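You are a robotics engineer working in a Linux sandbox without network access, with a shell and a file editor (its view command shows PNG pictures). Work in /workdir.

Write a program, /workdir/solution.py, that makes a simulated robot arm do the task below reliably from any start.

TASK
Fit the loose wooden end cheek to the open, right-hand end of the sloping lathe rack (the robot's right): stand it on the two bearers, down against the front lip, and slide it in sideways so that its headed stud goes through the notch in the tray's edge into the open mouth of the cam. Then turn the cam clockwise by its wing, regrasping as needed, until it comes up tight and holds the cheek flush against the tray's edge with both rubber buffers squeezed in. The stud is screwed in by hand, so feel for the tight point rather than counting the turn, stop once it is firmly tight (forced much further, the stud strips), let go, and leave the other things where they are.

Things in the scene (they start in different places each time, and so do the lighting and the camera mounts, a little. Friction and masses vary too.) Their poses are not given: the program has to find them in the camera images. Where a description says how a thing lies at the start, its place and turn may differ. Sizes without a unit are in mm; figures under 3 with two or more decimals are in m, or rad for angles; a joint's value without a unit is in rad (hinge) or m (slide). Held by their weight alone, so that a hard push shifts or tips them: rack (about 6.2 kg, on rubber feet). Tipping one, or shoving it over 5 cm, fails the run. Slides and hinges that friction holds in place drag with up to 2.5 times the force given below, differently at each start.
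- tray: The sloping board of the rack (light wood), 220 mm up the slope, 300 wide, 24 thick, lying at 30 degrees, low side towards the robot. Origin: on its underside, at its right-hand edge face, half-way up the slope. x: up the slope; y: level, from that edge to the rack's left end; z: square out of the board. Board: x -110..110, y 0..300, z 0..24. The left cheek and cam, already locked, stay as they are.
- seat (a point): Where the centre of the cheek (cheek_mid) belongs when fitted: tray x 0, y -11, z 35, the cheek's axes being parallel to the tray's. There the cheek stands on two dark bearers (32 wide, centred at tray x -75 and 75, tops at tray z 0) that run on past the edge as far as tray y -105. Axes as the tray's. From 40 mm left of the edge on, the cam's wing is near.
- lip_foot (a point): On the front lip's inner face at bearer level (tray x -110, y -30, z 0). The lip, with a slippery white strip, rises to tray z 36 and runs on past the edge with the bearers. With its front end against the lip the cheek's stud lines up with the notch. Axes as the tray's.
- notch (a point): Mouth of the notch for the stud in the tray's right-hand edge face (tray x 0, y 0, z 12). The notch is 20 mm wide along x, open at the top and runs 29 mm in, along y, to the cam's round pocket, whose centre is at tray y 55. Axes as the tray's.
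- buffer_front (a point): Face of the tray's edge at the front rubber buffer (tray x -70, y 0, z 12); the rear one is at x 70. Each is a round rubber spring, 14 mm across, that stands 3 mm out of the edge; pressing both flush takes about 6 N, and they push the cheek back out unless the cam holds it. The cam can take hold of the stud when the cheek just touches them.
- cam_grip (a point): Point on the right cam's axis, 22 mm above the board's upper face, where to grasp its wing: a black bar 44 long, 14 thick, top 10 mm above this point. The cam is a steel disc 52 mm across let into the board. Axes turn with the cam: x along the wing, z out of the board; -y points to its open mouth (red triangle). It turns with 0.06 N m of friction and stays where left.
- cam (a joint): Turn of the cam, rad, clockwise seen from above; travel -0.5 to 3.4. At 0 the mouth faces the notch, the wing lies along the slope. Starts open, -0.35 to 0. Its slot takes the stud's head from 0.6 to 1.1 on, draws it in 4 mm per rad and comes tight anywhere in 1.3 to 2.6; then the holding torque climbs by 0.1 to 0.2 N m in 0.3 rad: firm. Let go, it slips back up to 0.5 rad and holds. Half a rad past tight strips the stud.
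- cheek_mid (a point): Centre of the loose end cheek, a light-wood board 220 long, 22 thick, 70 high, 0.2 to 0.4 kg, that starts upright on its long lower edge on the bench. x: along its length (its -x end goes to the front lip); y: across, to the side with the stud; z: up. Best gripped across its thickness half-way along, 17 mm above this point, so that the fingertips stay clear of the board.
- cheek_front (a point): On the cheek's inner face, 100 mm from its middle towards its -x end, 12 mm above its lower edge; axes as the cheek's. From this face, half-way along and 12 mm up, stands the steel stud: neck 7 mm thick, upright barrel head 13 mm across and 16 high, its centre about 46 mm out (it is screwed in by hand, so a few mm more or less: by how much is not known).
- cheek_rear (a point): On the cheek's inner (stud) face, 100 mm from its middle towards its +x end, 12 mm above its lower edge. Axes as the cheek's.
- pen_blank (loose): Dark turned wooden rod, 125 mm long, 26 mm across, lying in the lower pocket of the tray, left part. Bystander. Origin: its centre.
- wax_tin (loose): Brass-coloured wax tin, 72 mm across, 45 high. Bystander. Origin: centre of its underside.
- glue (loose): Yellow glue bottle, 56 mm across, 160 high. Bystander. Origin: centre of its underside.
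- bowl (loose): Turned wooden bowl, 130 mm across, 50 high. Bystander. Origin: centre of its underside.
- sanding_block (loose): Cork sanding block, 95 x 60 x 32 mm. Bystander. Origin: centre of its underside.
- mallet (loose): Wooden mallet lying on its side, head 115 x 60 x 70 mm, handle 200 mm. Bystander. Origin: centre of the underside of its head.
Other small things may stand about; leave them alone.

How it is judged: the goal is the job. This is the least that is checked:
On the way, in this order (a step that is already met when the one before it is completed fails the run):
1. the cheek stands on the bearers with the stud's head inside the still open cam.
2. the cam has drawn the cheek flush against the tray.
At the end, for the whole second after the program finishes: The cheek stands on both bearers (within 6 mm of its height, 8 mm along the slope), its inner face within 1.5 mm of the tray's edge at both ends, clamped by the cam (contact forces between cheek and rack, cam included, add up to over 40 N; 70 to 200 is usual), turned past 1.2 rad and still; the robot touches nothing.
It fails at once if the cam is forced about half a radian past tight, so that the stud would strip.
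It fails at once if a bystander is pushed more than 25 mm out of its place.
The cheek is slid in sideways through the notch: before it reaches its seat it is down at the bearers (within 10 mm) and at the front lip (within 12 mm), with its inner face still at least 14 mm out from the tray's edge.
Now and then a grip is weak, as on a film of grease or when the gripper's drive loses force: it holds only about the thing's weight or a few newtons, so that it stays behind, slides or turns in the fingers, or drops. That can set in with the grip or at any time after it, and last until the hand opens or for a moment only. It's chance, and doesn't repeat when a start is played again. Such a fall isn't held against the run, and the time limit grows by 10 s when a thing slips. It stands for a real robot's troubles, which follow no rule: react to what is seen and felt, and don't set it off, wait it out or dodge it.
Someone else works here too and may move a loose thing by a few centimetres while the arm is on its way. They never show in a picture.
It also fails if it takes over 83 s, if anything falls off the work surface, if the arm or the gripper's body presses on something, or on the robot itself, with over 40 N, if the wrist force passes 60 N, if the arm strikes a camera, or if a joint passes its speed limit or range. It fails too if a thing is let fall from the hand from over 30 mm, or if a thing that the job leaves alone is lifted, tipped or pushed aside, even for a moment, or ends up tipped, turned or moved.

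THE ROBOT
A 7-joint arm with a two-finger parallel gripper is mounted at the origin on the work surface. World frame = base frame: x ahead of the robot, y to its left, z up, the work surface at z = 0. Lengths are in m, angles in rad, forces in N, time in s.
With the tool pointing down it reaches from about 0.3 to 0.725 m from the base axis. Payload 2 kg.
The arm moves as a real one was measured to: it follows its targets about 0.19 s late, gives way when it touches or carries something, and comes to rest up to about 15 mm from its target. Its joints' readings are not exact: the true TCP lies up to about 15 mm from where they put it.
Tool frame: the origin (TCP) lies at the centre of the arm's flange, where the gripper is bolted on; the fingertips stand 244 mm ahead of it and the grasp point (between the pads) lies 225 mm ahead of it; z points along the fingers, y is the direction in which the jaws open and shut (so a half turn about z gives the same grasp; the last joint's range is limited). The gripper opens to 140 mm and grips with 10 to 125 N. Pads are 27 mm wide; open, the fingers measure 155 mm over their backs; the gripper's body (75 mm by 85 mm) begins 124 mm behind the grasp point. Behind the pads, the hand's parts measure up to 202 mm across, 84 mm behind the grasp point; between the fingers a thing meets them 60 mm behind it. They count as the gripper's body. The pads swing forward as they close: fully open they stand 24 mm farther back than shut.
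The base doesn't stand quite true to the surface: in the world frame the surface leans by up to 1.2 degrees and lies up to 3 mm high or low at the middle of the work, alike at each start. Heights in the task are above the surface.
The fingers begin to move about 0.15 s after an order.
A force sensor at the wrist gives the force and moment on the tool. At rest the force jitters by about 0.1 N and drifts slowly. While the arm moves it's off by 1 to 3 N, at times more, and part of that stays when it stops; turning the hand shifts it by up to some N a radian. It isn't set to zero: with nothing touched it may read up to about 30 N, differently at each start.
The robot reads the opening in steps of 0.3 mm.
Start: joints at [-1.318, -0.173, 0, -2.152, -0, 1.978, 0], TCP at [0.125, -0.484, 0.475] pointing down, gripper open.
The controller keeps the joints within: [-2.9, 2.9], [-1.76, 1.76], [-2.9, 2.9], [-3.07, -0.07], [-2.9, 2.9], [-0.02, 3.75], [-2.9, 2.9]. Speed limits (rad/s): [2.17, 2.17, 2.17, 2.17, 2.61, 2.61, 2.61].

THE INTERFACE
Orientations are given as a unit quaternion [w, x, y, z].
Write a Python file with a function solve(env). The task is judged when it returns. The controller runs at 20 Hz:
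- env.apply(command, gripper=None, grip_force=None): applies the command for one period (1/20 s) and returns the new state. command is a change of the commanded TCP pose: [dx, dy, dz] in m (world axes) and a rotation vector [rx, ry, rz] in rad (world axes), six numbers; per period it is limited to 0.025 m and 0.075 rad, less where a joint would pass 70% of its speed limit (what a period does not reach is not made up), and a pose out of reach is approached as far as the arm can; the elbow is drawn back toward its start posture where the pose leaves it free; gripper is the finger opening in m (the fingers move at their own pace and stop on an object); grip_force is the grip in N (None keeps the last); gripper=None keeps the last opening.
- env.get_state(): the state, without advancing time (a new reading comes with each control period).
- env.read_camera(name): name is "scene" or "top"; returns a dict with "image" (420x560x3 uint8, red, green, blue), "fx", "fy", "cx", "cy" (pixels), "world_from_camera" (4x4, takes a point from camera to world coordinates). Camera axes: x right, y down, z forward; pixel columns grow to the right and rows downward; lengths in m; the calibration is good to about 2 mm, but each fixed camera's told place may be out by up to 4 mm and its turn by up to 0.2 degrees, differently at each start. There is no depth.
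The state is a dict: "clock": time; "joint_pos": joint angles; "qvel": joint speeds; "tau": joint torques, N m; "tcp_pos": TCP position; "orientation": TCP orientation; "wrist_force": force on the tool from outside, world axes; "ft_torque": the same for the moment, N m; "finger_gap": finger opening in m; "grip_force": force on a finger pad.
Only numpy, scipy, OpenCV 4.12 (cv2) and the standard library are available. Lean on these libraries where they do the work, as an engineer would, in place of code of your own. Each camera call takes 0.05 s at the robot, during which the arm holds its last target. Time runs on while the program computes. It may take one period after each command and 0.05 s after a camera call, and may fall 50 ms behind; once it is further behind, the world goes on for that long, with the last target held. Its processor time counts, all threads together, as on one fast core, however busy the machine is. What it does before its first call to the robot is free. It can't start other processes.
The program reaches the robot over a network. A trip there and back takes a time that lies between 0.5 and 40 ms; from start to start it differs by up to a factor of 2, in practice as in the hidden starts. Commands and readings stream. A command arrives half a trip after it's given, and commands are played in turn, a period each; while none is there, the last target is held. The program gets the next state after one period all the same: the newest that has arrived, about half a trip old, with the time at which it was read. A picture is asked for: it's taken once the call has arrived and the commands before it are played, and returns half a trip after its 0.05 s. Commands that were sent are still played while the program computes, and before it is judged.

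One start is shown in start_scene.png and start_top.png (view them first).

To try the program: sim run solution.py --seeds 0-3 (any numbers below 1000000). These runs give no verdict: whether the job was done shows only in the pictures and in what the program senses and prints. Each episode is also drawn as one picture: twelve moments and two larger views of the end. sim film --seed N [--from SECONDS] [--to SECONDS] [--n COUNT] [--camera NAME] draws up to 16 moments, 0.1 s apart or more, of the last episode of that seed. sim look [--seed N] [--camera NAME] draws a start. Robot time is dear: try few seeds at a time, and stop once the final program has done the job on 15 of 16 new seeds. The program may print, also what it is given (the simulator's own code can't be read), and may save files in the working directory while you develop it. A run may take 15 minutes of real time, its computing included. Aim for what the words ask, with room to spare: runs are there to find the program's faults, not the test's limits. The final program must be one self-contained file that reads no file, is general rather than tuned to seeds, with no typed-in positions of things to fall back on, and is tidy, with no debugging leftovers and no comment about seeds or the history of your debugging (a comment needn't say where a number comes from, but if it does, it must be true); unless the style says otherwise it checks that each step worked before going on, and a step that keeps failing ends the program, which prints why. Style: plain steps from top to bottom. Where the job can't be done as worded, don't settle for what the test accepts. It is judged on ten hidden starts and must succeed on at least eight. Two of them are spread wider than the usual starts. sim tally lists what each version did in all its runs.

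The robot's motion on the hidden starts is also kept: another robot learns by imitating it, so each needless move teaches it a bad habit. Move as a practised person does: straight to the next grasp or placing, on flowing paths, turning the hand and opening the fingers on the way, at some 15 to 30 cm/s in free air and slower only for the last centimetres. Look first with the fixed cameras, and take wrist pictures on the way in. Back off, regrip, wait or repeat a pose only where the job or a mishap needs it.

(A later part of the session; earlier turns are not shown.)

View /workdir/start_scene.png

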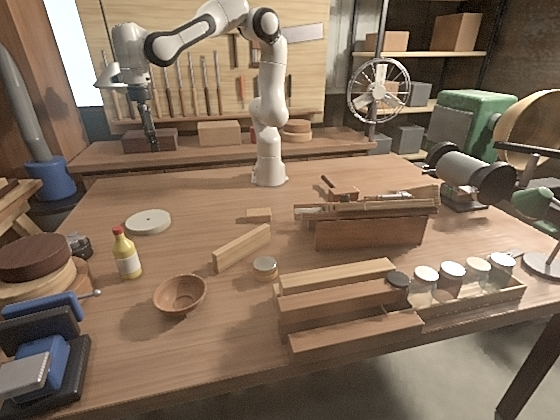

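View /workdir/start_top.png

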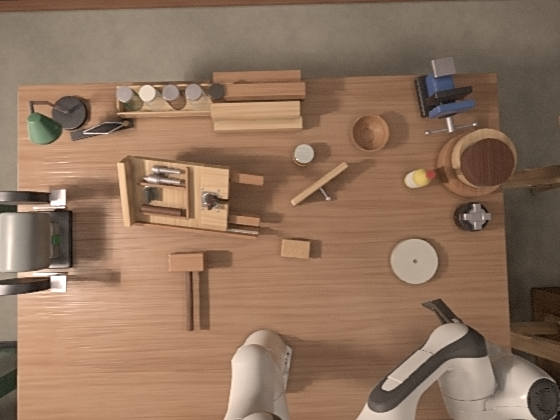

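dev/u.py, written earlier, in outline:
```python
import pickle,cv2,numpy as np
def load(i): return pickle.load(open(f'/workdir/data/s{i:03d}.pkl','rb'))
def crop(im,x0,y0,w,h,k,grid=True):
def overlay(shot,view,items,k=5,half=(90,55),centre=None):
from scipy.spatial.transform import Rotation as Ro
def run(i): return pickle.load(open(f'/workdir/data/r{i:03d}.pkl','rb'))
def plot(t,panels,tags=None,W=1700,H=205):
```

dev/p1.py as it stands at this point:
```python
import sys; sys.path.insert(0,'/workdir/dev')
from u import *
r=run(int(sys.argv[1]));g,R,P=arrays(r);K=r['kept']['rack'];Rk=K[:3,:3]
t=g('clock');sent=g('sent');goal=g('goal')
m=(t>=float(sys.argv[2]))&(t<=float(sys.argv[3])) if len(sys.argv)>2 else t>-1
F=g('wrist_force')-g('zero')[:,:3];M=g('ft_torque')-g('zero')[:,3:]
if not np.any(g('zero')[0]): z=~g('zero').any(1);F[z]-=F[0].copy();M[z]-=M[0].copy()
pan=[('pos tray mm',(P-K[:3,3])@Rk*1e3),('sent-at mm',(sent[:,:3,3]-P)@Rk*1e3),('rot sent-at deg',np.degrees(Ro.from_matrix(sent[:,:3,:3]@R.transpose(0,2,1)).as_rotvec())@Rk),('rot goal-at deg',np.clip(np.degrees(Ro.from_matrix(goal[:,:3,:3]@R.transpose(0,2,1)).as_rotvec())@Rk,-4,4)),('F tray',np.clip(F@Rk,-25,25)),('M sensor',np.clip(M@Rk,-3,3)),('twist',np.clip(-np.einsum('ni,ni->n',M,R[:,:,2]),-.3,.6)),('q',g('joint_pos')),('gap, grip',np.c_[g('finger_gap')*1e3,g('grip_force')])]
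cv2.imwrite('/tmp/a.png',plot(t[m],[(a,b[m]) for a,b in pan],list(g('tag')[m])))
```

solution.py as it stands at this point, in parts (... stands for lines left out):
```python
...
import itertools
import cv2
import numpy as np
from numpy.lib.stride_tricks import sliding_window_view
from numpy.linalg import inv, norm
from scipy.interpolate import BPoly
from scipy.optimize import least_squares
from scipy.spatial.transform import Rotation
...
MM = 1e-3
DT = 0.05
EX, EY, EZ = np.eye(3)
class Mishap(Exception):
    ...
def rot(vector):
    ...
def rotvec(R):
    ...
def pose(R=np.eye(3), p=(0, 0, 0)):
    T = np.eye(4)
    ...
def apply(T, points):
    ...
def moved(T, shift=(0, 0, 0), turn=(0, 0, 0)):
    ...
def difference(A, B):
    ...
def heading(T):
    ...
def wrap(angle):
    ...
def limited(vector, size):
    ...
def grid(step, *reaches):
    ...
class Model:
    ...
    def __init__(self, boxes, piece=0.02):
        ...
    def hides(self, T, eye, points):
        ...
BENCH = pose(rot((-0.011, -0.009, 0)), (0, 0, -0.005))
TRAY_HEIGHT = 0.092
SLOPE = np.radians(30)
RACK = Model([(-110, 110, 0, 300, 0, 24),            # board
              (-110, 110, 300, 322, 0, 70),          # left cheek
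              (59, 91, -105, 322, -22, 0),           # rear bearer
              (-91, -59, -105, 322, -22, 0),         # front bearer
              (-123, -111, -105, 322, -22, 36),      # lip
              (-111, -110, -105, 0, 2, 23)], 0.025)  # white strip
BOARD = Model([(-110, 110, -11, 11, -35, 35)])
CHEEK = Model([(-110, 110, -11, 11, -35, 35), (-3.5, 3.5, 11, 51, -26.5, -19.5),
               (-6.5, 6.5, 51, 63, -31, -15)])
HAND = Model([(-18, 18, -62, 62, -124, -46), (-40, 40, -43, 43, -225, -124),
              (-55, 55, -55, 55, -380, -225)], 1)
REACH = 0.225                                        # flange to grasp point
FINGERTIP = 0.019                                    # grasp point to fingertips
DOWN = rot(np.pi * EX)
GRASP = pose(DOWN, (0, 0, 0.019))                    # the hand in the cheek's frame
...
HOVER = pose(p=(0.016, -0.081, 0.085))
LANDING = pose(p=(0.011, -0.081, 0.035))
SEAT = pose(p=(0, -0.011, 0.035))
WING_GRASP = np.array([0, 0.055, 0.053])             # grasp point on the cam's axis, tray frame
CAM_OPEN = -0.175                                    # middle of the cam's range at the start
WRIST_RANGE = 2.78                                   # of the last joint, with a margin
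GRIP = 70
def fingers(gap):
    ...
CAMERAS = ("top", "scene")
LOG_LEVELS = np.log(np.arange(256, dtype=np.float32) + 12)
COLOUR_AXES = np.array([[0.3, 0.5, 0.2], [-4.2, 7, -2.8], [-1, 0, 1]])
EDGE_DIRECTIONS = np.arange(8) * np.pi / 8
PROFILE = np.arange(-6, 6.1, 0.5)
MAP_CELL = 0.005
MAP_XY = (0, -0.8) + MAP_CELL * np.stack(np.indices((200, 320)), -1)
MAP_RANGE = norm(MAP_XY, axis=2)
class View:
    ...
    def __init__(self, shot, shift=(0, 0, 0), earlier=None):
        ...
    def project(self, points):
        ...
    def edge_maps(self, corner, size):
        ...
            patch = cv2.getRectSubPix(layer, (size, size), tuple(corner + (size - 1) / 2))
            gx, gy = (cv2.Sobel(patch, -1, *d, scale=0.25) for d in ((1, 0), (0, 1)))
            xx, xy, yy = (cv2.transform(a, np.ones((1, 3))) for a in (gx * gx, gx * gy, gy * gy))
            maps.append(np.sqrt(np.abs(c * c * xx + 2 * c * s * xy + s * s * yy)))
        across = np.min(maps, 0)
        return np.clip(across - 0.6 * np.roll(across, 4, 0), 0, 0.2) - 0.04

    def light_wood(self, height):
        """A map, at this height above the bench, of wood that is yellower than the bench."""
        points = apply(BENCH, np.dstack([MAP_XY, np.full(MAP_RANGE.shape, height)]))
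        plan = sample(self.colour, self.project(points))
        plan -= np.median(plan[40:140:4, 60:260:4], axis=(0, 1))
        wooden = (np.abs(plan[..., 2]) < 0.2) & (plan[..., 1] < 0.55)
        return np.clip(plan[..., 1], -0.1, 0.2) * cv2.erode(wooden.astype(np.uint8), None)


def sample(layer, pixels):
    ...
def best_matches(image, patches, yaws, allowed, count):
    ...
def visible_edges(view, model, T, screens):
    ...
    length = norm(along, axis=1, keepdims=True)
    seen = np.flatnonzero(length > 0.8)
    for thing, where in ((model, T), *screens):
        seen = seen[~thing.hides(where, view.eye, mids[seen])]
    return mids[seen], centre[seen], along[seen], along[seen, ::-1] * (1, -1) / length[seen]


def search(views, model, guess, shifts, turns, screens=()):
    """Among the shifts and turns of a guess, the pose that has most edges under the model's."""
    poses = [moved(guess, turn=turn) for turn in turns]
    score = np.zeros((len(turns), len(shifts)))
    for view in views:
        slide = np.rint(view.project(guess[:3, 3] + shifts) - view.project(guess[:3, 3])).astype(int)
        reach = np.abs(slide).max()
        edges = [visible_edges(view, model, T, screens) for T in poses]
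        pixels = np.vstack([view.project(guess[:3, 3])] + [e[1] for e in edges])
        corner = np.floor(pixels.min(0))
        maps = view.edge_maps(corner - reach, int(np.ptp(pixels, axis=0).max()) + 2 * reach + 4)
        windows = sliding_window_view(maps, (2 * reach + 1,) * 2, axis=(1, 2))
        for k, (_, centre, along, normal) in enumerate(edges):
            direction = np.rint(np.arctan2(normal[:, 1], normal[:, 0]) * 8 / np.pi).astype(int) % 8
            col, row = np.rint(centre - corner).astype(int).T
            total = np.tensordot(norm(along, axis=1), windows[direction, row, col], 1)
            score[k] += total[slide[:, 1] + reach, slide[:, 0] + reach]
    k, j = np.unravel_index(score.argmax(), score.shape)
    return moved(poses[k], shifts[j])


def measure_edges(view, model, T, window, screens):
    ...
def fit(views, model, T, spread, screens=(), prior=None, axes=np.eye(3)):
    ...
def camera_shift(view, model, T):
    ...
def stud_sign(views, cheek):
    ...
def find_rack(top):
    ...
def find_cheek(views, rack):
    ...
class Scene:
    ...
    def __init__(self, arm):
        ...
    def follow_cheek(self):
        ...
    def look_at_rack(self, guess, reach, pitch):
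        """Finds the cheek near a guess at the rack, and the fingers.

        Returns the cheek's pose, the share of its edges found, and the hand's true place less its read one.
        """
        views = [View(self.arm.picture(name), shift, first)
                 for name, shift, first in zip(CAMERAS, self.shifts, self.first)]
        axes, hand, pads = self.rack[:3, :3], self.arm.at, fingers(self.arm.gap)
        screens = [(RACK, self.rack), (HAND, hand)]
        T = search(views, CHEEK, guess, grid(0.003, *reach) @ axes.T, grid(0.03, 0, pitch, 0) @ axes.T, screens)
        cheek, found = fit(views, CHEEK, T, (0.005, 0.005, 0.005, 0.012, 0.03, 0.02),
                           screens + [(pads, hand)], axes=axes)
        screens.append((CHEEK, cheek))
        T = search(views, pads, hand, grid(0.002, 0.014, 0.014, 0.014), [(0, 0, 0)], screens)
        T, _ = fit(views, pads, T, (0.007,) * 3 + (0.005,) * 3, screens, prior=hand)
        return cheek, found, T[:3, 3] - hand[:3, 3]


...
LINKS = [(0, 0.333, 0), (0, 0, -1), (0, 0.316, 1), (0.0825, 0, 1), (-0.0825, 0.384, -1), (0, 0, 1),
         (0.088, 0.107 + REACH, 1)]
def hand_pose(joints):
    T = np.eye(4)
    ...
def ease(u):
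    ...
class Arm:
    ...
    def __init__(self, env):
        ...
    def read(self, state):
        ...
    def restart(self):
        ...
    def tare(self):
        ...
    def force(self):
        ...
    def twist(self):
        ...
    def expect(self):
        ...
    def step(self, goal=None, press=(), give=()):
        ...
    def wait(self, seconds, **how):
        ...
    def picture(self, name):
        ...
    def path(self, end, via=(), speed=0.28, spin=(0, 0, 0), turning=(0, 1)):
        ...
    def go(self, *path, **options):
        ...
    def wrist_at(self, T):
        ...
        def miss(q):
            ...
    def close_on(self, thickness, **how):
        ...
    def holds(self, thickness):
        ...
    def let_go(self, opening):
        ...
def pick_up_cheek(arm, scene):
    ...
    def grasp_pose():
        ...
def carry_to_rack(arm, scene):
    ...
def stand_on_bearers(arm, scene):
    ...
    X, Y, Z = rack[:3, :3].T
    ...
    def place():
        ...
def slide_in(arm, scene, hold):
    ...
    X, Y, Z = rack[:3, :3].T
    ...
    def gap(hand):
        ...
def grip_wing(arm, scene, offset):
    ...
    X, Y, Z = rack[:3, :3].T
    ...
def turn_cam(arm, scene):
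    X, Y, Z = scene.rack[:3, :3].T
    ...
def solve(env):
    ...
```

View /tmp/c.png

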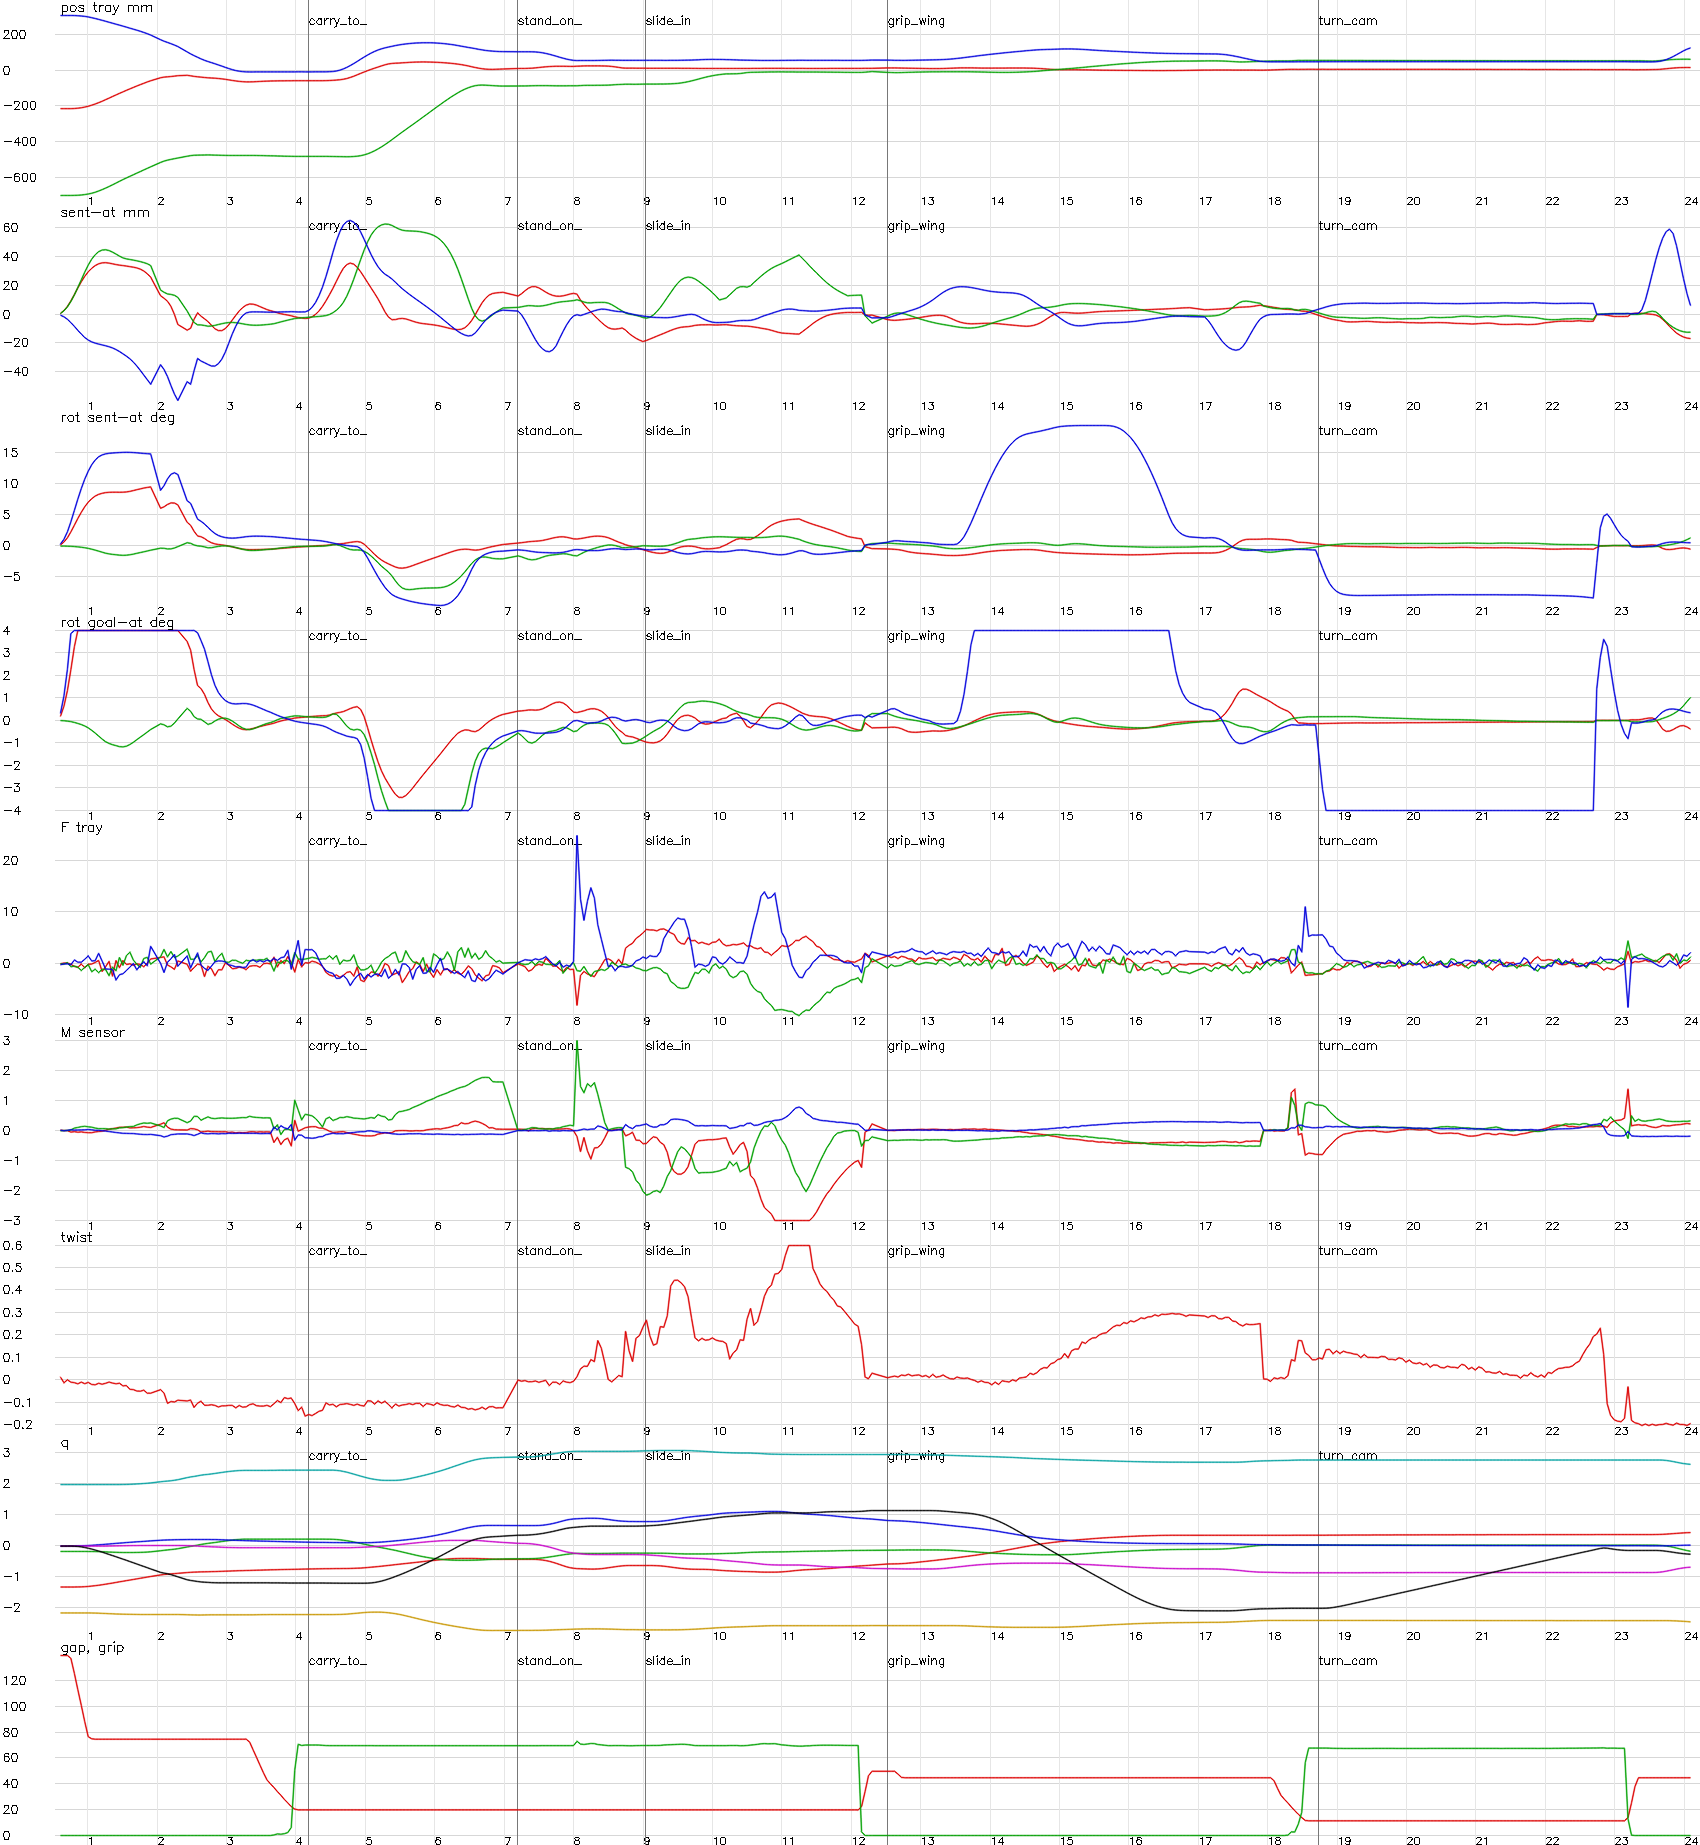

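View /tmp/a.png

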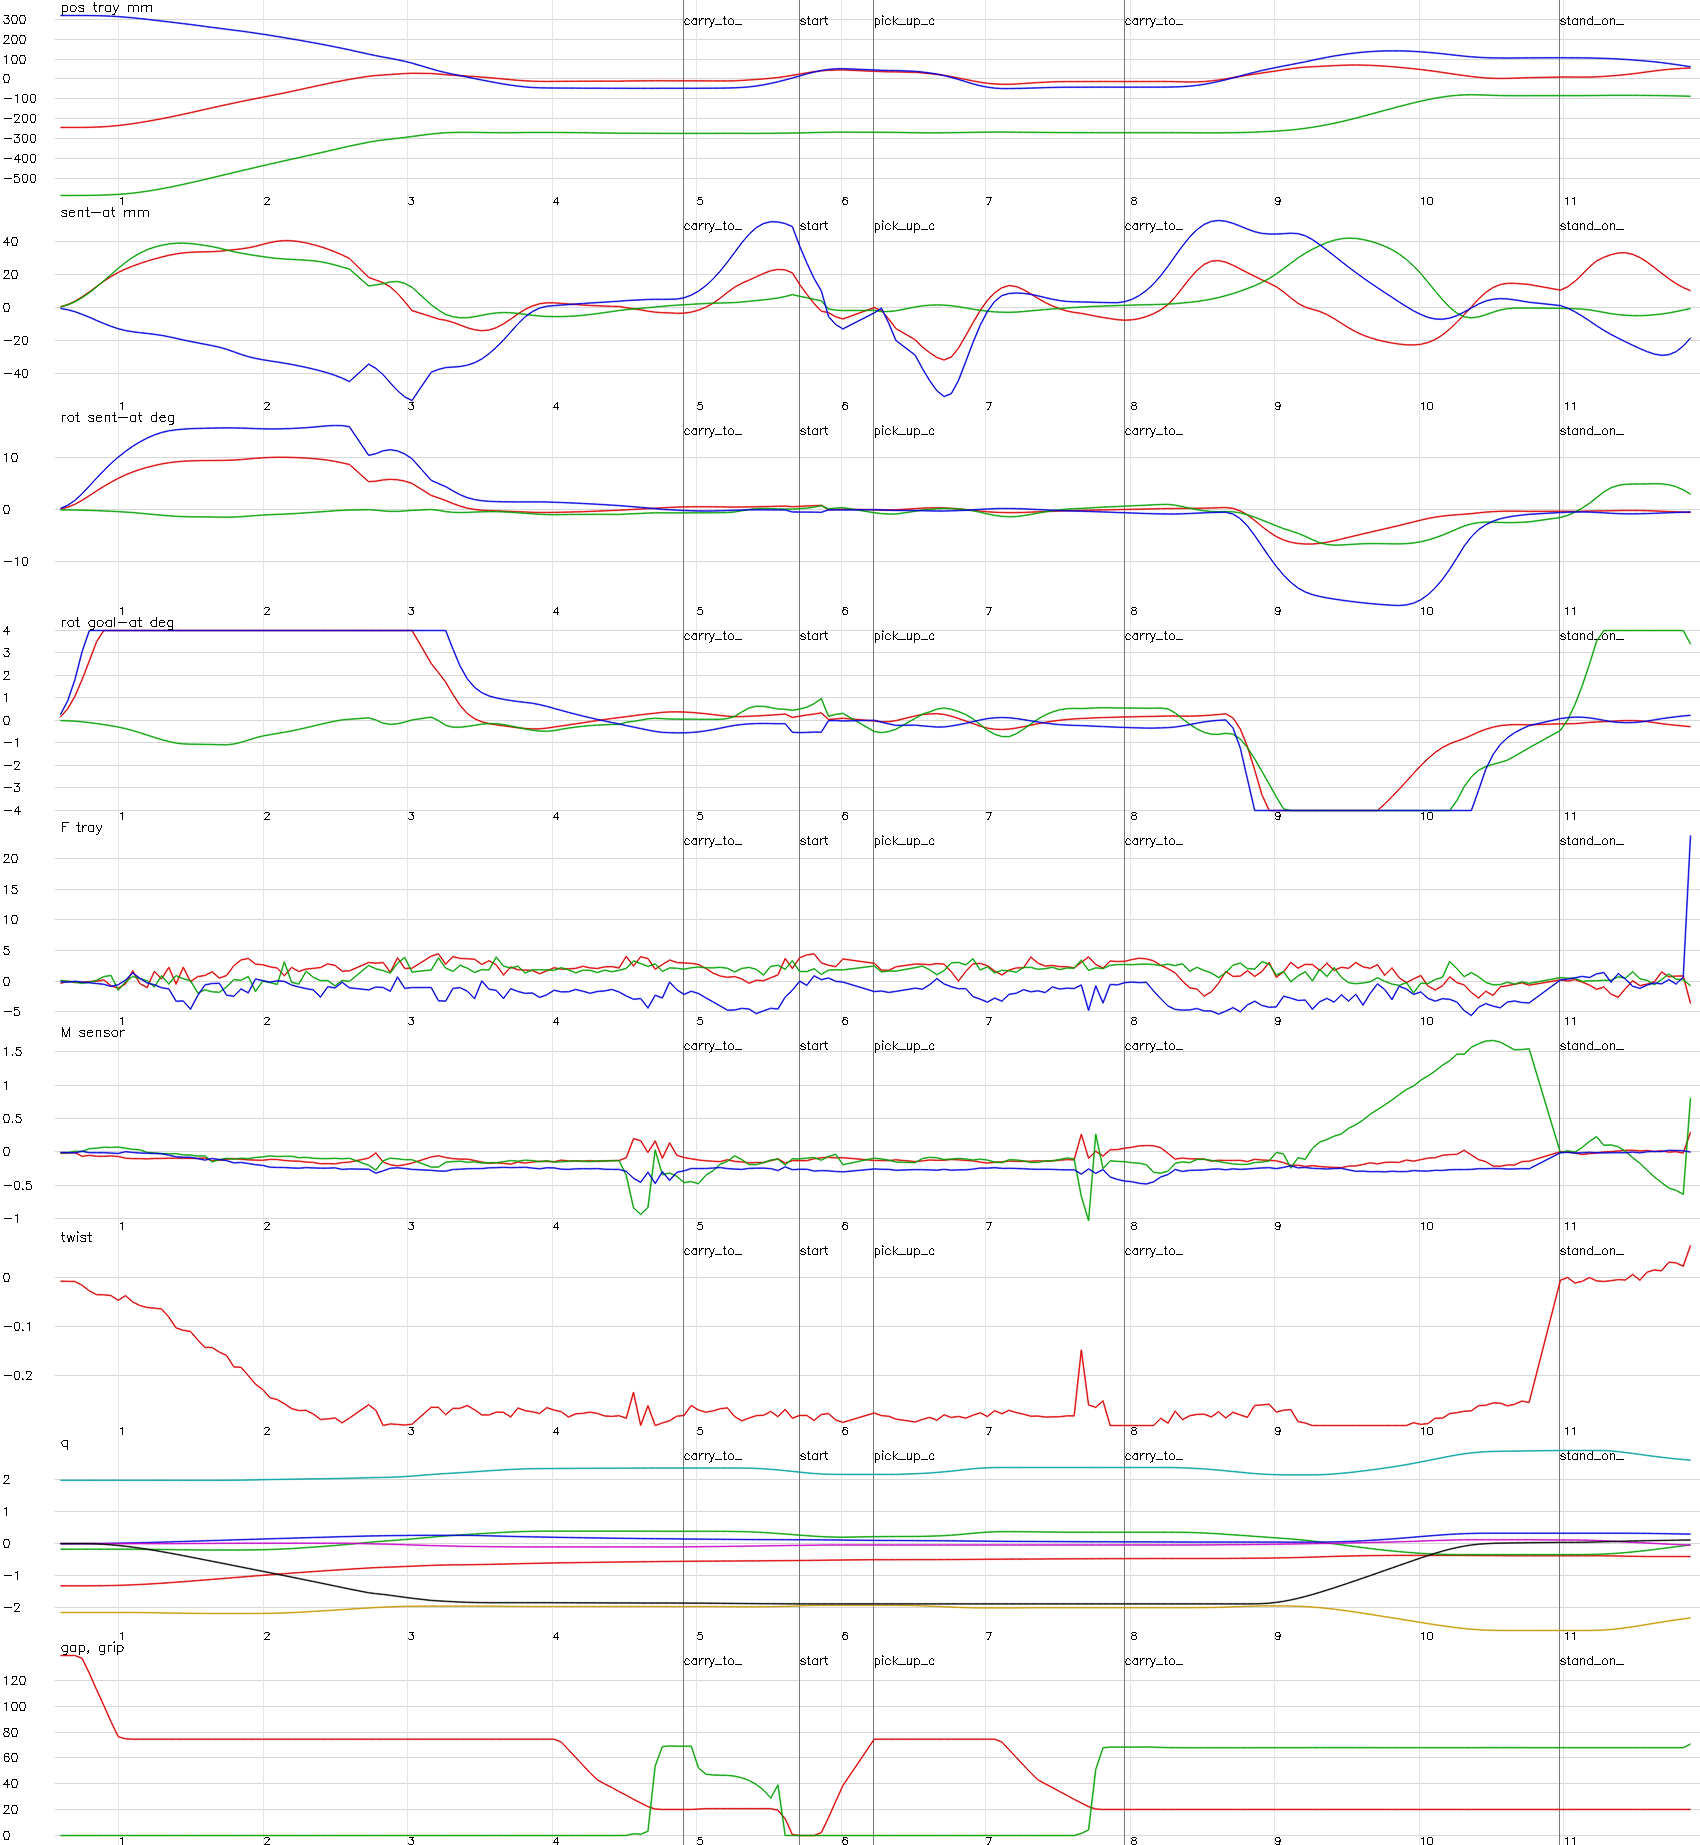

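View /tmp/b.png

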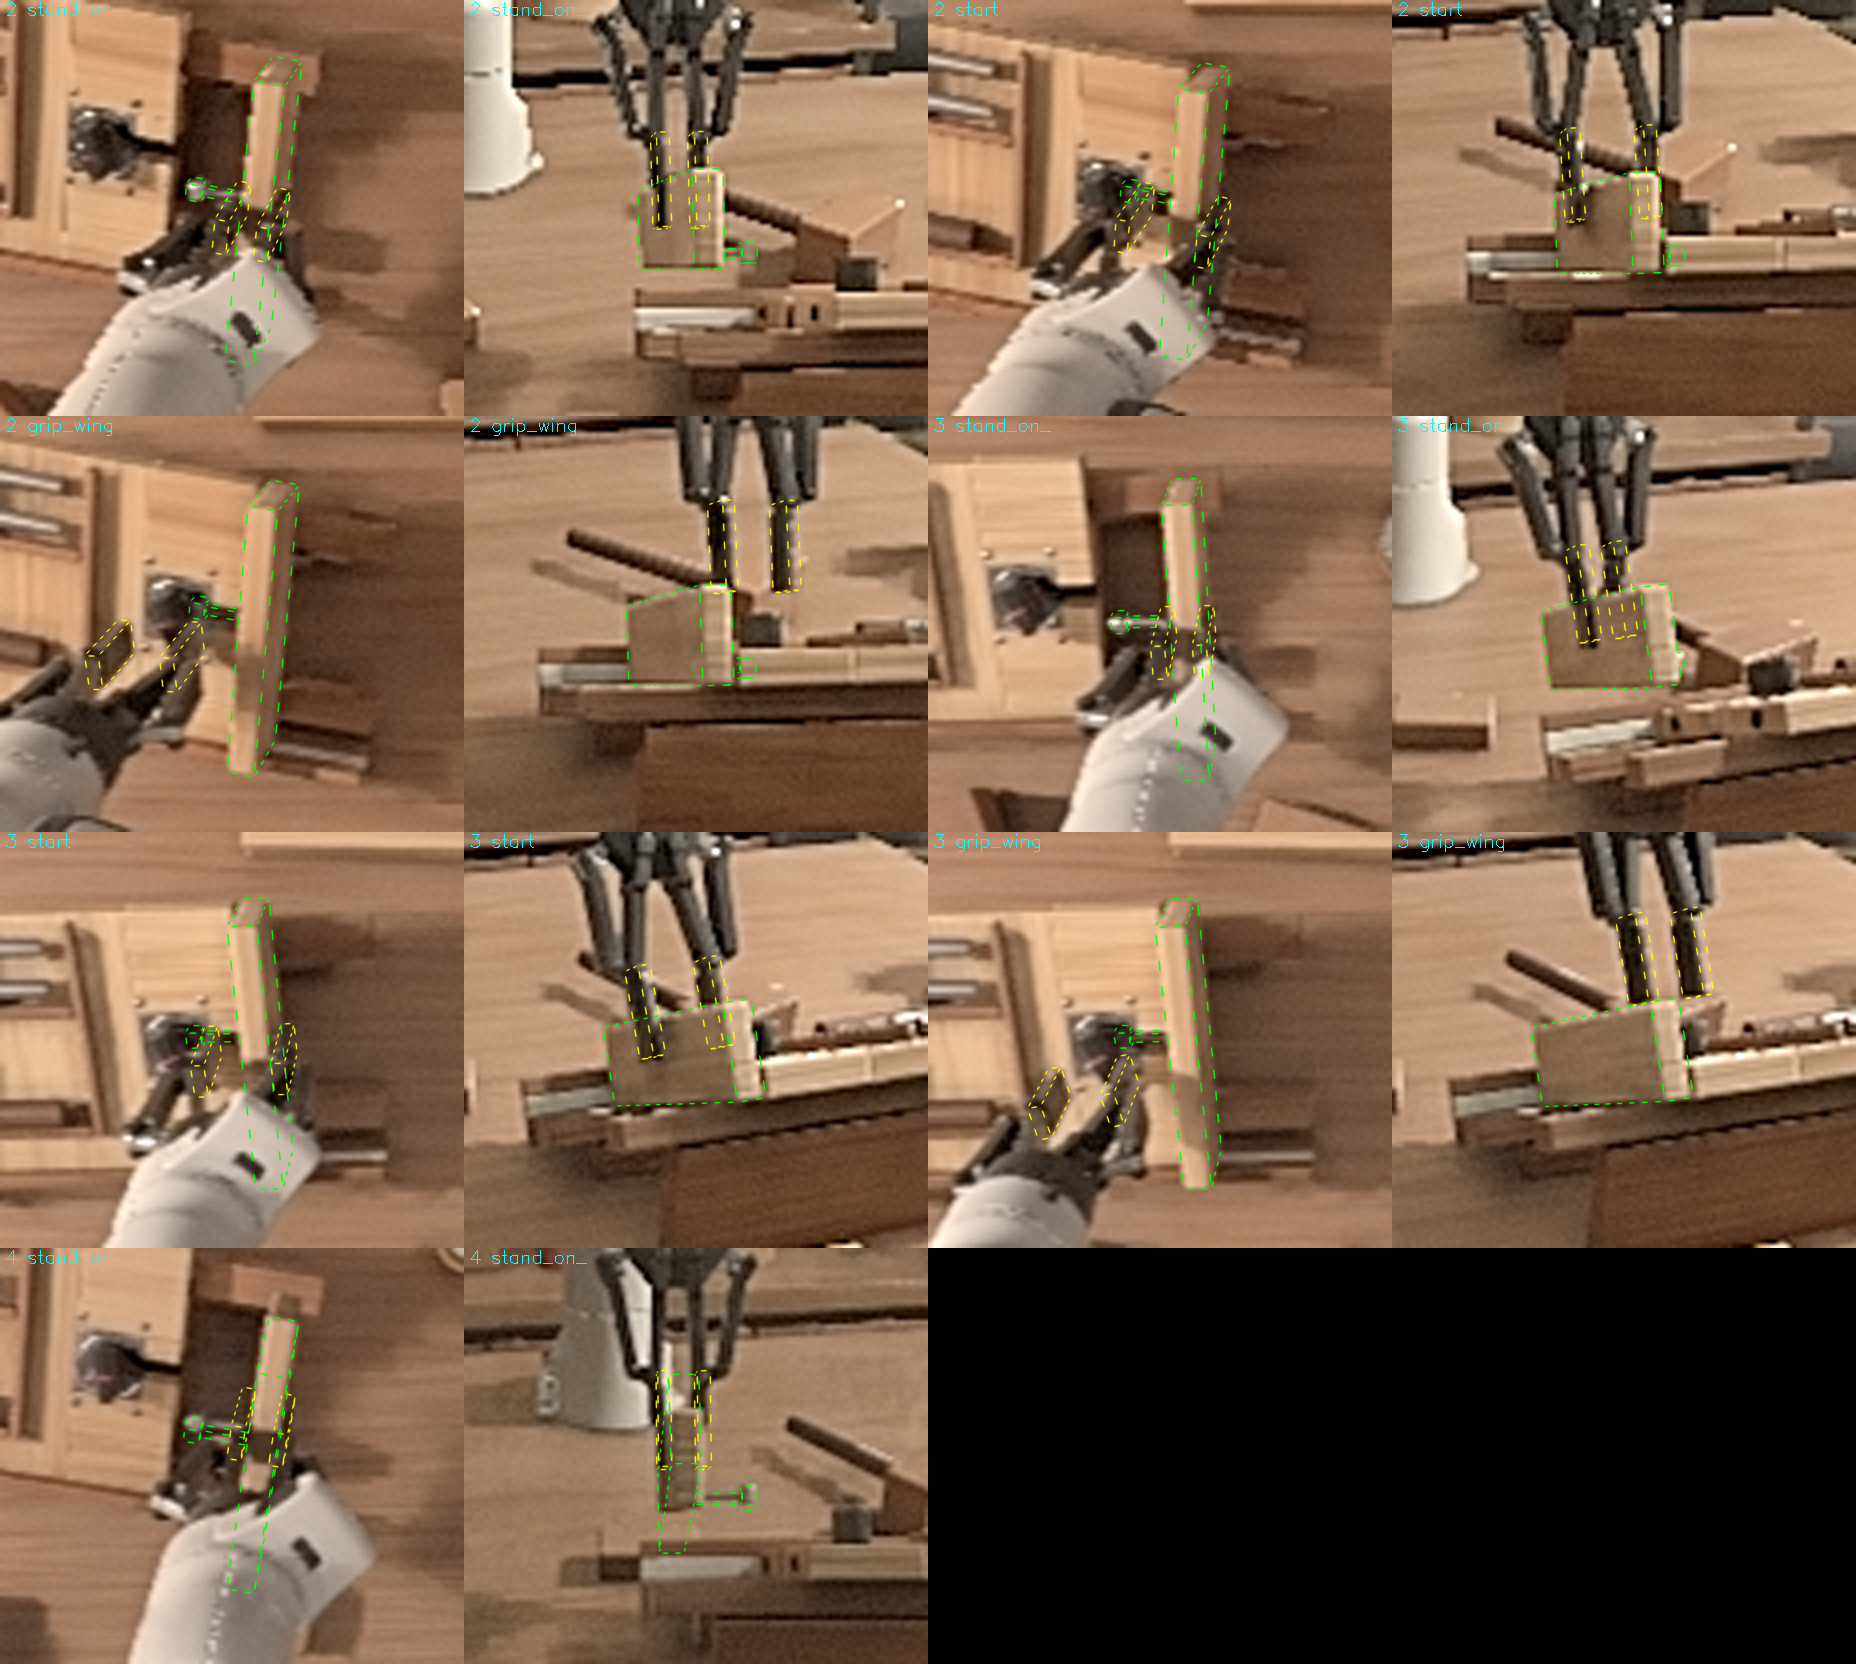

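```bash
cd /workdir; cat > dev/p3.py <<'E'
import sys; sys.path.insert(0,'/workdir/dev')
from u import *
def scatter(series,name,W=850,H=380,yl=None):
    a=np.full((H,W,3),255,np.uint8);xs=np.concatenate([s[0] for s in series]);ys=np.concatenate([s[1] for s in series])
    x0,x1=xs.min(),xs.max();y0,y1=yl or (ys.min(),ys.max())
    fx=lambda x:int(45+(x-x0)/(x1-x0)*(W-55));fy=lambda y:int(H-20-(y-y0)/(y1-y0)*(H-35))
    for x in np.arange(np.ceil(x0*4),x1*4)/4: cv2.line(a,(fx(x),0),(fx(x),H-15),(220,)*3);cv2.putText(a,'%g'%x,(fx(x)-10,H-3),0,.35,(0,0,0))
    for y in np.arange(np.ceil(y0*20),y1*20)/20: cv2.line(a,(40,fy(y)),(W,fy(y)),(220,)*3);cv2.putText(a,'%.2f'%y,(0,fy(y)+4),0,.35,(0,0,0))
    for k,(X,Y) in enumerate(series):
        for x,y in zip(X,Y): cv2.circle(a,(fx(x),fy(y)),2,COL[k],-1)
    cv2.putText(a,name,(50,12),0,.5,(0,0,0));return a
if __name__=='__main__':
  out=[]
  for s in sys.argv[1].split(','):
    r=run(int(s));g,R,P=arrays(r);Rk=r['kept']['rack'][:3,:3];tag=g('tag')
    L=Rk.T@R;th=-np.unwrap(np.arctan2(L[:,1,0],L[:,0,0]))
    tw=-np.einsum('ni,ni->n',g('ft_torque'),R[:,:,2])
    hop=(tag=='grip_wing')&(g('grip_force')<.1);turn=(tag=='turn_cam')
    A=lambda t:np.c_[np.ones(len(t)),np.cos(t),np.sin(t)]
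    c=np.linalg.lstsq(A(th[hop]),tw[hop],rcond=None)[0];print(s,c,np.std(A(th[hop])@c-tw[hop]))
    o=th[turn][0]+.175
    out.append(np.hstack([scatter([(th[hop]-o,tw[hop]),(th[turn]-o,tw[turn]),(th[hop]-o,A(th[hop])@c)],s),scatter([(th[turn]-o,tw[turn]-A(th[turn])@c)],'corrected')]))
  cv2.imwrite('/tmp/a.png',np.vstack(out))
E
python3 dev/p3.py 2,3; python3 - <<'E'
import sys; sys.path.insert(0,'dev')
from u import *
from solution import *
np.set_printoptions(precision=4,suppress=True,linewidth=200)
for s in (2,3):
    r=run(s);K=r['kept']['rack']
    for i,a,res in r['kept']['looks']: print(s,difference(inv(K)@res[0],SEAT))
# is the free-air moment linear in the rotation matrix?
for s in (2,3,4):
    r=run(s);g,R,P=arrays(r);m=(g('grip_force')<.1)
    A=np.c_[np.ones(len(R)),R.reshape(-1,9)][m]
    for k in ('ft_torque','wrist_force'):
        c=np.linalg.lstsq(A,g(k)[m],rcond=None)[0];print(s,k,np.median(abs(A@c-g(k)[m]),0)*1.48)
E
```

View /tmp/a.png

```text
2 [-0.0177009  -0.1473984   0.05187057] 0.006613271056821978
3 [-0.00429244  0.01462832  0.00120067] 0.006794920743825665
2 [-0.006  -0.0763  0.052  -0.009   0.0504  0.0134]
2 [ 0.0018 -0.0044  0.0026 -0.0012  0.0014  0.0071]
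2 [ 0.001  -0.0049  0.0026 -0.0064  0.0025  0.0024]
2 [ 0.0011 -0.0005  0.0024 -0.0047  0.0035  0.0043]
3 [-0.0046 -0.0718  0.0534 -0.0076  0.0522 -0.0037]
3 [ 0.0034 -0.0045  0.0033 -0.0025  0.0037  0.0015]
3 [ 0.0033 -0.0048  0.0032 -0.0049 -0.0014  0.0015]
3 [ 0.0015  0.0003 -0.0011 -0.0053 -0.01    0.0024]
2 ft_torque [0.0141 0.016  0.0066]
2 wrist_force [0.6339 0.6649 0.6316]
3 ft_torque [0.0164 0.0148 0.0086]
3 wrist_force [0.5872 0.5267 0.5789]
4 ft_torque [0.0165 0.0283 0.006 ]
4 wrist_force [0.7215 0.6811 0.7468]
```

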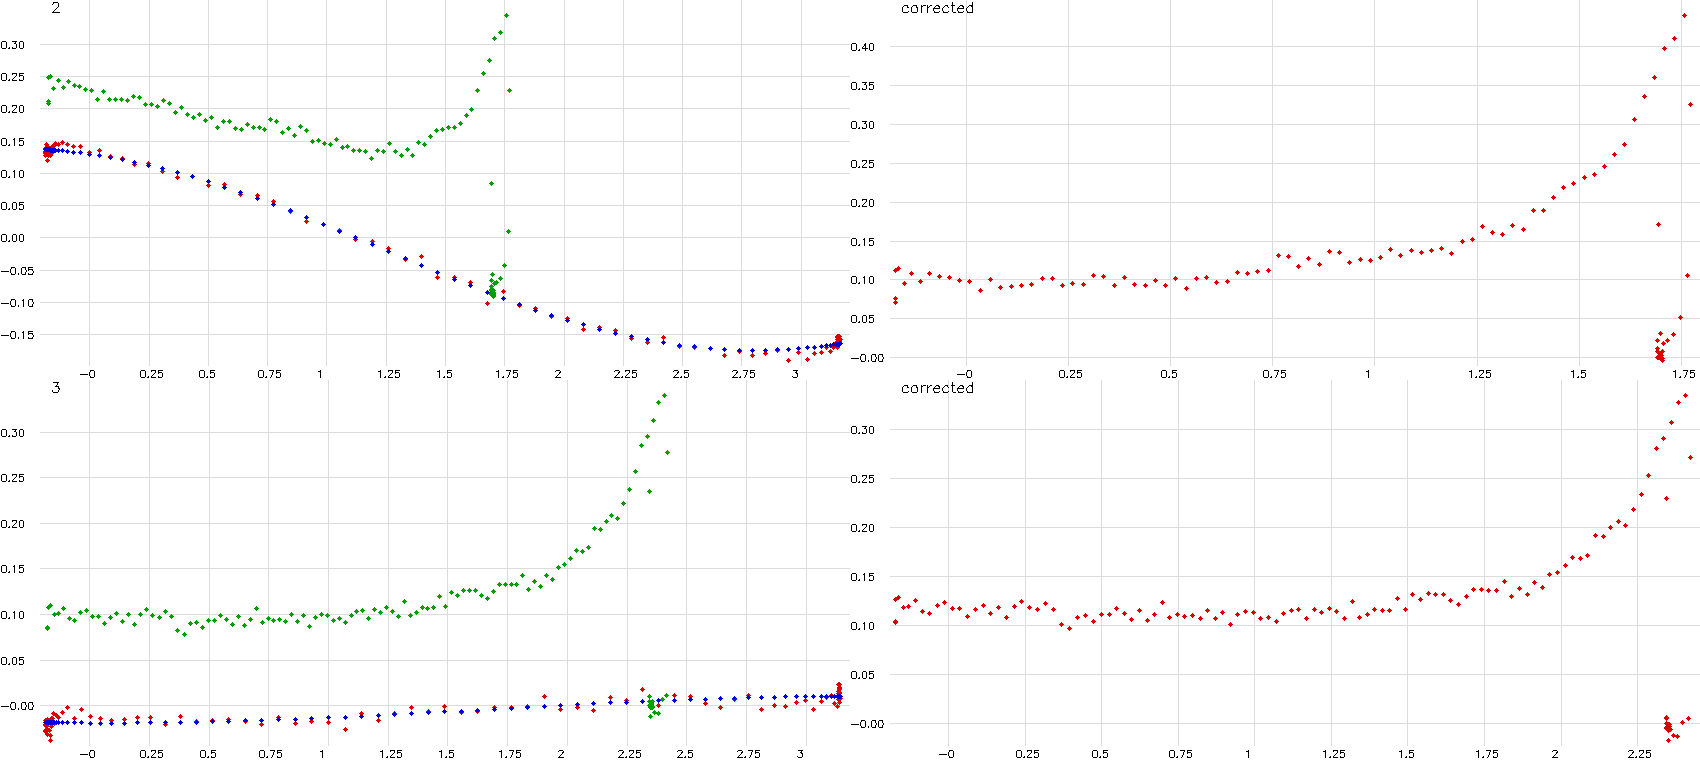

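```bash
cd /workdir; mkdir -p keep; for s in 2 3 4; do cp data/r00$s.pkl data/r90$s.pkl; done; cat > dev/t4.py <<'E'
import sys,time; sys.path.insert(0,'/workdir/dev');sys.path.insert(0,'/workdir')
from u import *
from solution import *
np.set_printoptions(precision=3,suppress=True,linewidth=200)
class A:
    def __init__(s,shots): s.shots=list(shots)
    def picture(s,n):
        tag,nn,_,sh,st=s.shots.pop(0);assert n==nn
        R=Ro.from_quat(st['orientation'],scalar_first=True).as_matrix();s.at=pose(R,st['tcp_pos']+.225*R[:,2]);s.gap=st['finger_gap'];return sh
if __name__=='__main__':
  rng=np.random.default_rng(0)
  for s in map(int,sys.argv[1].split(',')):
    r=run(s);sc=Scene(A(r['shots'][:2]));K=sc.rack[:3,:3]
    if not r['kept']['looks']: continue
    i,a,res=r['kept']['looks'][0];out=[]
    for k in range(9):
        sc.arm=A(r['shots'][i:i+2]);d=rng.uniform(-1,1,3)*(.015,.004,.012)*(k>0)+(0,0,.006*(k>0));p=rng.uniform(-.45,.15)*(k>0)
        t=time.process_time();T,f,o=sc.look_at_rack(moved(a[0],K@d,p*K[:,1]),*a[1:]);t=time.process_time()-t
        out.append(np.r_[(difference(T,a[0]).reshape(2,3)@K).ravel(),f,o@K])
    out=np.array(out);print(s,out[0],'%.2f'%t,'bad:',[x[[0,1,2,4,6]] for x in out if abs(x-out[0])[:3].max()>.004 or abs(x-out[0])[4]>.025])
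E
python3 - <<'E'
import sys; sys.path.insert(0,'dev')
from u import *
for s,tm in((2,2.1),(3,1.8)):
    r=run(s);g,R,P=arrays(r);i=np.searchsorted(g('clock'),tm);d=P[i-1:i+2]-r['kept']['cheek'][:3,3];print(s,np.linalg.norm(d,axis=1),d[1])
for s in (2,3,4):
    r=run(s);g,R,P=arrays(r);i=np.argmax(g('finger_gap')<.04);print(s,((g('goal')[i,:3,3]-P[i])@R[i]*1e3).round(1))
E
export OMP_NUM_THREADS=1 OPENBLAS_NUM_THREADS=1; python3 dev/t4.py 902,903,904
python3 - <<'E'
t=open('solution.py').read()
t=t.replace('''    def light_wood(''','''    def strangeness(self, corner, size):
        """1 where a square of the picture is unchanged or not of wood colour, 0 where it may be the cheek."""
        now, change = (cv2.getRectSubPix(layer, (size, size), tuple(corner + (size - 1) / 2)) for layer in self.layers)
        bench = np.median(self.colour[150:300:4, 150:400:4, 2])
        return np.clip(np.maximum(2 - norm(change, axis=2) / 0.04, (now[..., 2] - bench) / 0.1 - 1.5), 0, 1)

    def light_wood(''')
t=t.replace('''        pixels = np.vstack([view.project(guess[:3, 3])] + [e[1] for e in edges])
        corner = np.floor(pixels.min(0))
        maps = view.edge_maps(corner - reach, int(np.ptp(pixels, axis=0).max()) + 2 * reach + 4)
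''','''        bodies = [view.project(apply(T, body)) for T in poses]
        pixels = np.vstack([view.project(guess[:3, 3])] + [e[1] for e in edges] + bodies)
        corner = np.floor(pixels.min(0))
        square = corner - reach, int(np.ptp(pixels, axis=0).max()) + 2 * reach + 4
        maps = view.edge_maps(*square)
        if len(body):
            strange = sliding_window_view(view.strangeness(*square), (2 * reach + 1,) * 2)
''')
t=t.replace('''            score[k] += total[slide''','''            if len(body):
                col, row = np.rint(bodies[k] - corner).astype(int).T
                total -= WB * strange[row, col].mean(0)
            score[k] += total[slide''')
t=t.replace("def search(views, model, guess, shifts, turns, screens=()):","WB=0\ndef search(views, model, guess, shifts, turns, screens=(), body=np.zeros((0, 3))):")
t=t.replace("grid(0.03, 0, pitch, 0) @ axes.T, screens)","grid(0.03, 0, pitch, 0) @ axes.T, screens+[(pads,hand)], grid(0.014, 0.1, 0, 0.028))")
open('/tmp/solution.py','w').write(t)
E
for w in 0 5 15 30; do echo WB $w; sed "s/^WB=.*/WB=$w/" /tmp/solution.py > /tmp/sol2.py; sed "s/from solution/sys.path.insert(0,'\/tmp')\nfrom sol2/" dev/t4.py > /tmp/t4.py; python3 -B /tmp/t4.py 902,903,904; done
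```

```text
2 [0.18760998 0.18048487 0.17393887] [-0.04738451 -0.01777207  0.17324448]
3 [0.30315523 0.29406028 0.28506422] [-0.14946028 -0.14338858  0.20874096]
2 [-1.7 -0.2  0.6]
3 [-0.7  0.2 -0. ]
4 [ 1.2 -1.4 -0.6]
902 [-0.014 -0.     0.    -0.004  0.033  0.001  0.776 -0.009  0.002 -0.002] 0.05 bad: [array([-0.008, -0.003,  0.012, -0.013,  0.634]), array([-0.008, -0.006,  0.033, -0.468,  0.492]), array([-0.02 ,  0.   , -0.004, -0.242,  0.492])]
903 [-0.012  0.003  0.004 -0.     0.031 -0.013  0.807 -0.007  0.002  0.004] 0.06 bad: [array([-0.011,  0.003,  0.007,  0.074,  0.745])]
904 [-0.04   0.003 -0.     0.001 -0.282 -0.015  0.651  0.002  0.005 -0.002] 0.04 bad: [array([-0.014,  0.001,  0.043, -0.494,  0.526]), array([-0.018,  0.001,  0.035, -0.486,  0.485]), array([-0.035,  0.003, -0.003, -0.431,  0.539]), array([-0.021,  0.001,  0.042, -0.37 ,  0.577]), array([-0.039,  0.003, -0.002, -0.348,  0.598]), array([-0.025,  0.001,  0.036, -0.299,  0.59 ]), array([-0.038,  0.003, -0.002, -0.347,  0.581])]
WB 0
902 [-0.014 -0.     0.    -0.004  0.033  0.001  0.776 -0.009  0.002 -0.002] 0.07 bad: [array([-0.007, -0.003,  0.013,  0.002,  0.616]), array([-0.02 ,  0.   , -0.004, -0.242,  0.492])]
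903 [-0.012  0.003  0.004 -0.     0.031 -0.013  0.807 -0.007  0.002  0.004] 0.07 bad: []
904 [-0.038  0.003 -0.002  0.002 -0.341 -0.018  0.585 -0.01   0.001 -0.001] 0.05 bad: [array([-0.014,  0.001,  0.043, -0.494,  0.526]), array([-0.026,  0.003,  0.001,  0.053,  0.755]), array([-0.021,  0.001,  0.042, -0.37 ,  0.577]), array([-0.025,  0.001,  0.036, -0.299,  0.59 ]), array([-0.041,  0.003,  0.   , -0.259,  0.643])]
WB 5
902 [-0.014 -0.     0.    -0.004  0.033  0.001  0.776 -0.009  0.002 -0.002] 0.05 bad: [array([-0.007, -0.003,  0.013,  0.002,  0.616]), array([-0.02 ,  0.   , -0.004, -0.242,  0.492])]
903 [-0.012  0.003  0.004 -0.     0.031 -0.013  0.807 -0.007  0.002  0.004] 0.05 bad: []
904 [-0.038  0.003 -0.002  0.002 -0.341 -0.018  0.585 -0.01   0.001 -0.001] 0.05 bad: [array([-0.014,  0.001,  0.043, -0.494,  0.526]), array([-0.026,  0.003,  0.001,  0.053,  0.755]), array([-0.025,  0.003,  0.001,  0.052,  0.741]), array([-0.021,  0.001,  0.042, -0.37 ,  0.577]), array([-0.025,  0.001,  0.036, -0.299,  0.59 ]), array([-0.026,  0.003,  0.001,  0.044,  0.752]), array([-0.026,  0.001,  0.029, -0.365,  0.528])]
WB 15
902 [-0.014 -0.     0.    -0.004  0.033  0.001  0.776 -0.009  0.002 -0.002] 0.06 bad: [array([-0.014, -0.001,  0.005,  0.078,  0.721]), array([ 0.026, -0.009,  0.022, -0.749,  0.449]), array([ 0.016, -0.007,  0.022, -0.71 ,  0.477]), array([ 0.019, -0.007,  0.028, -0.477,  0.495]), array([ 0.018, -0.008,  0.037, -0.566,  0.457])]
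903 [-0.012  0.003  0.004 -0.     0.031 -0.013  0.807 -0.007  0.002  0.004] 0.05 bad: []
904 [-0.024  0.003  0.001  0.001  0.044 -0.009  0.766  0.002  0.001 -0.002] 0.05 bad: [array([-0.024,  0.003,  0.004,  0.012,  0.681])]
WB 30
902 [ 0.034 -0.007  0.021  0.007 -0.511 -0.     0.489  0.005  0.003 -0.002] 0.05 bad: [array([ 0.032, -0.007,  0.032, -0.36 ,  0.458]), array([ 0.026, -0.009,  0.022, -0.749,  0.449]), array([ 0.03 , -0.017,  0.041, -0.878,  0.389]), array([ 0.016, -0.007,  0.022, -0.71 ,  0.477]), array([ 0.022, -0.007,  0.031, -0.547,  0.486]), array([ 0.033, -0.008,  0.032, -0.369,  0.456]), array([ 0.038, -0.008,  0.023, -0.661,  0.455]), array([ 0.02 , -0.009,  0.021, -0.781,  0.477])]
903 [-0.012  0.003  0.004 -0.     0.031 -0.013  0.807 -0.007  0.002  0.004] 0.07 bad: []
904 [-0.024  0.003  0.001  0.001  0.044 -0.009  0.766  0.002  0.001 -0.002] 0.05 bad: [array([ 0.031,  0.002,  0.041, -0.414,  0.376]), array([ 0.013,  0.002, -0.002,  0.043,  0.525]), array([-0.008, -0.002, -0.001,  0.061,  0.495]), array([ 0.013,  0.002, -0.002,  0.045,  0.517]), array([-0.005,  0.003, -0.   ,  0.037,  0.611]), array([ 0.011,  0.002, -0.002,  0.043,  0.524])]
```

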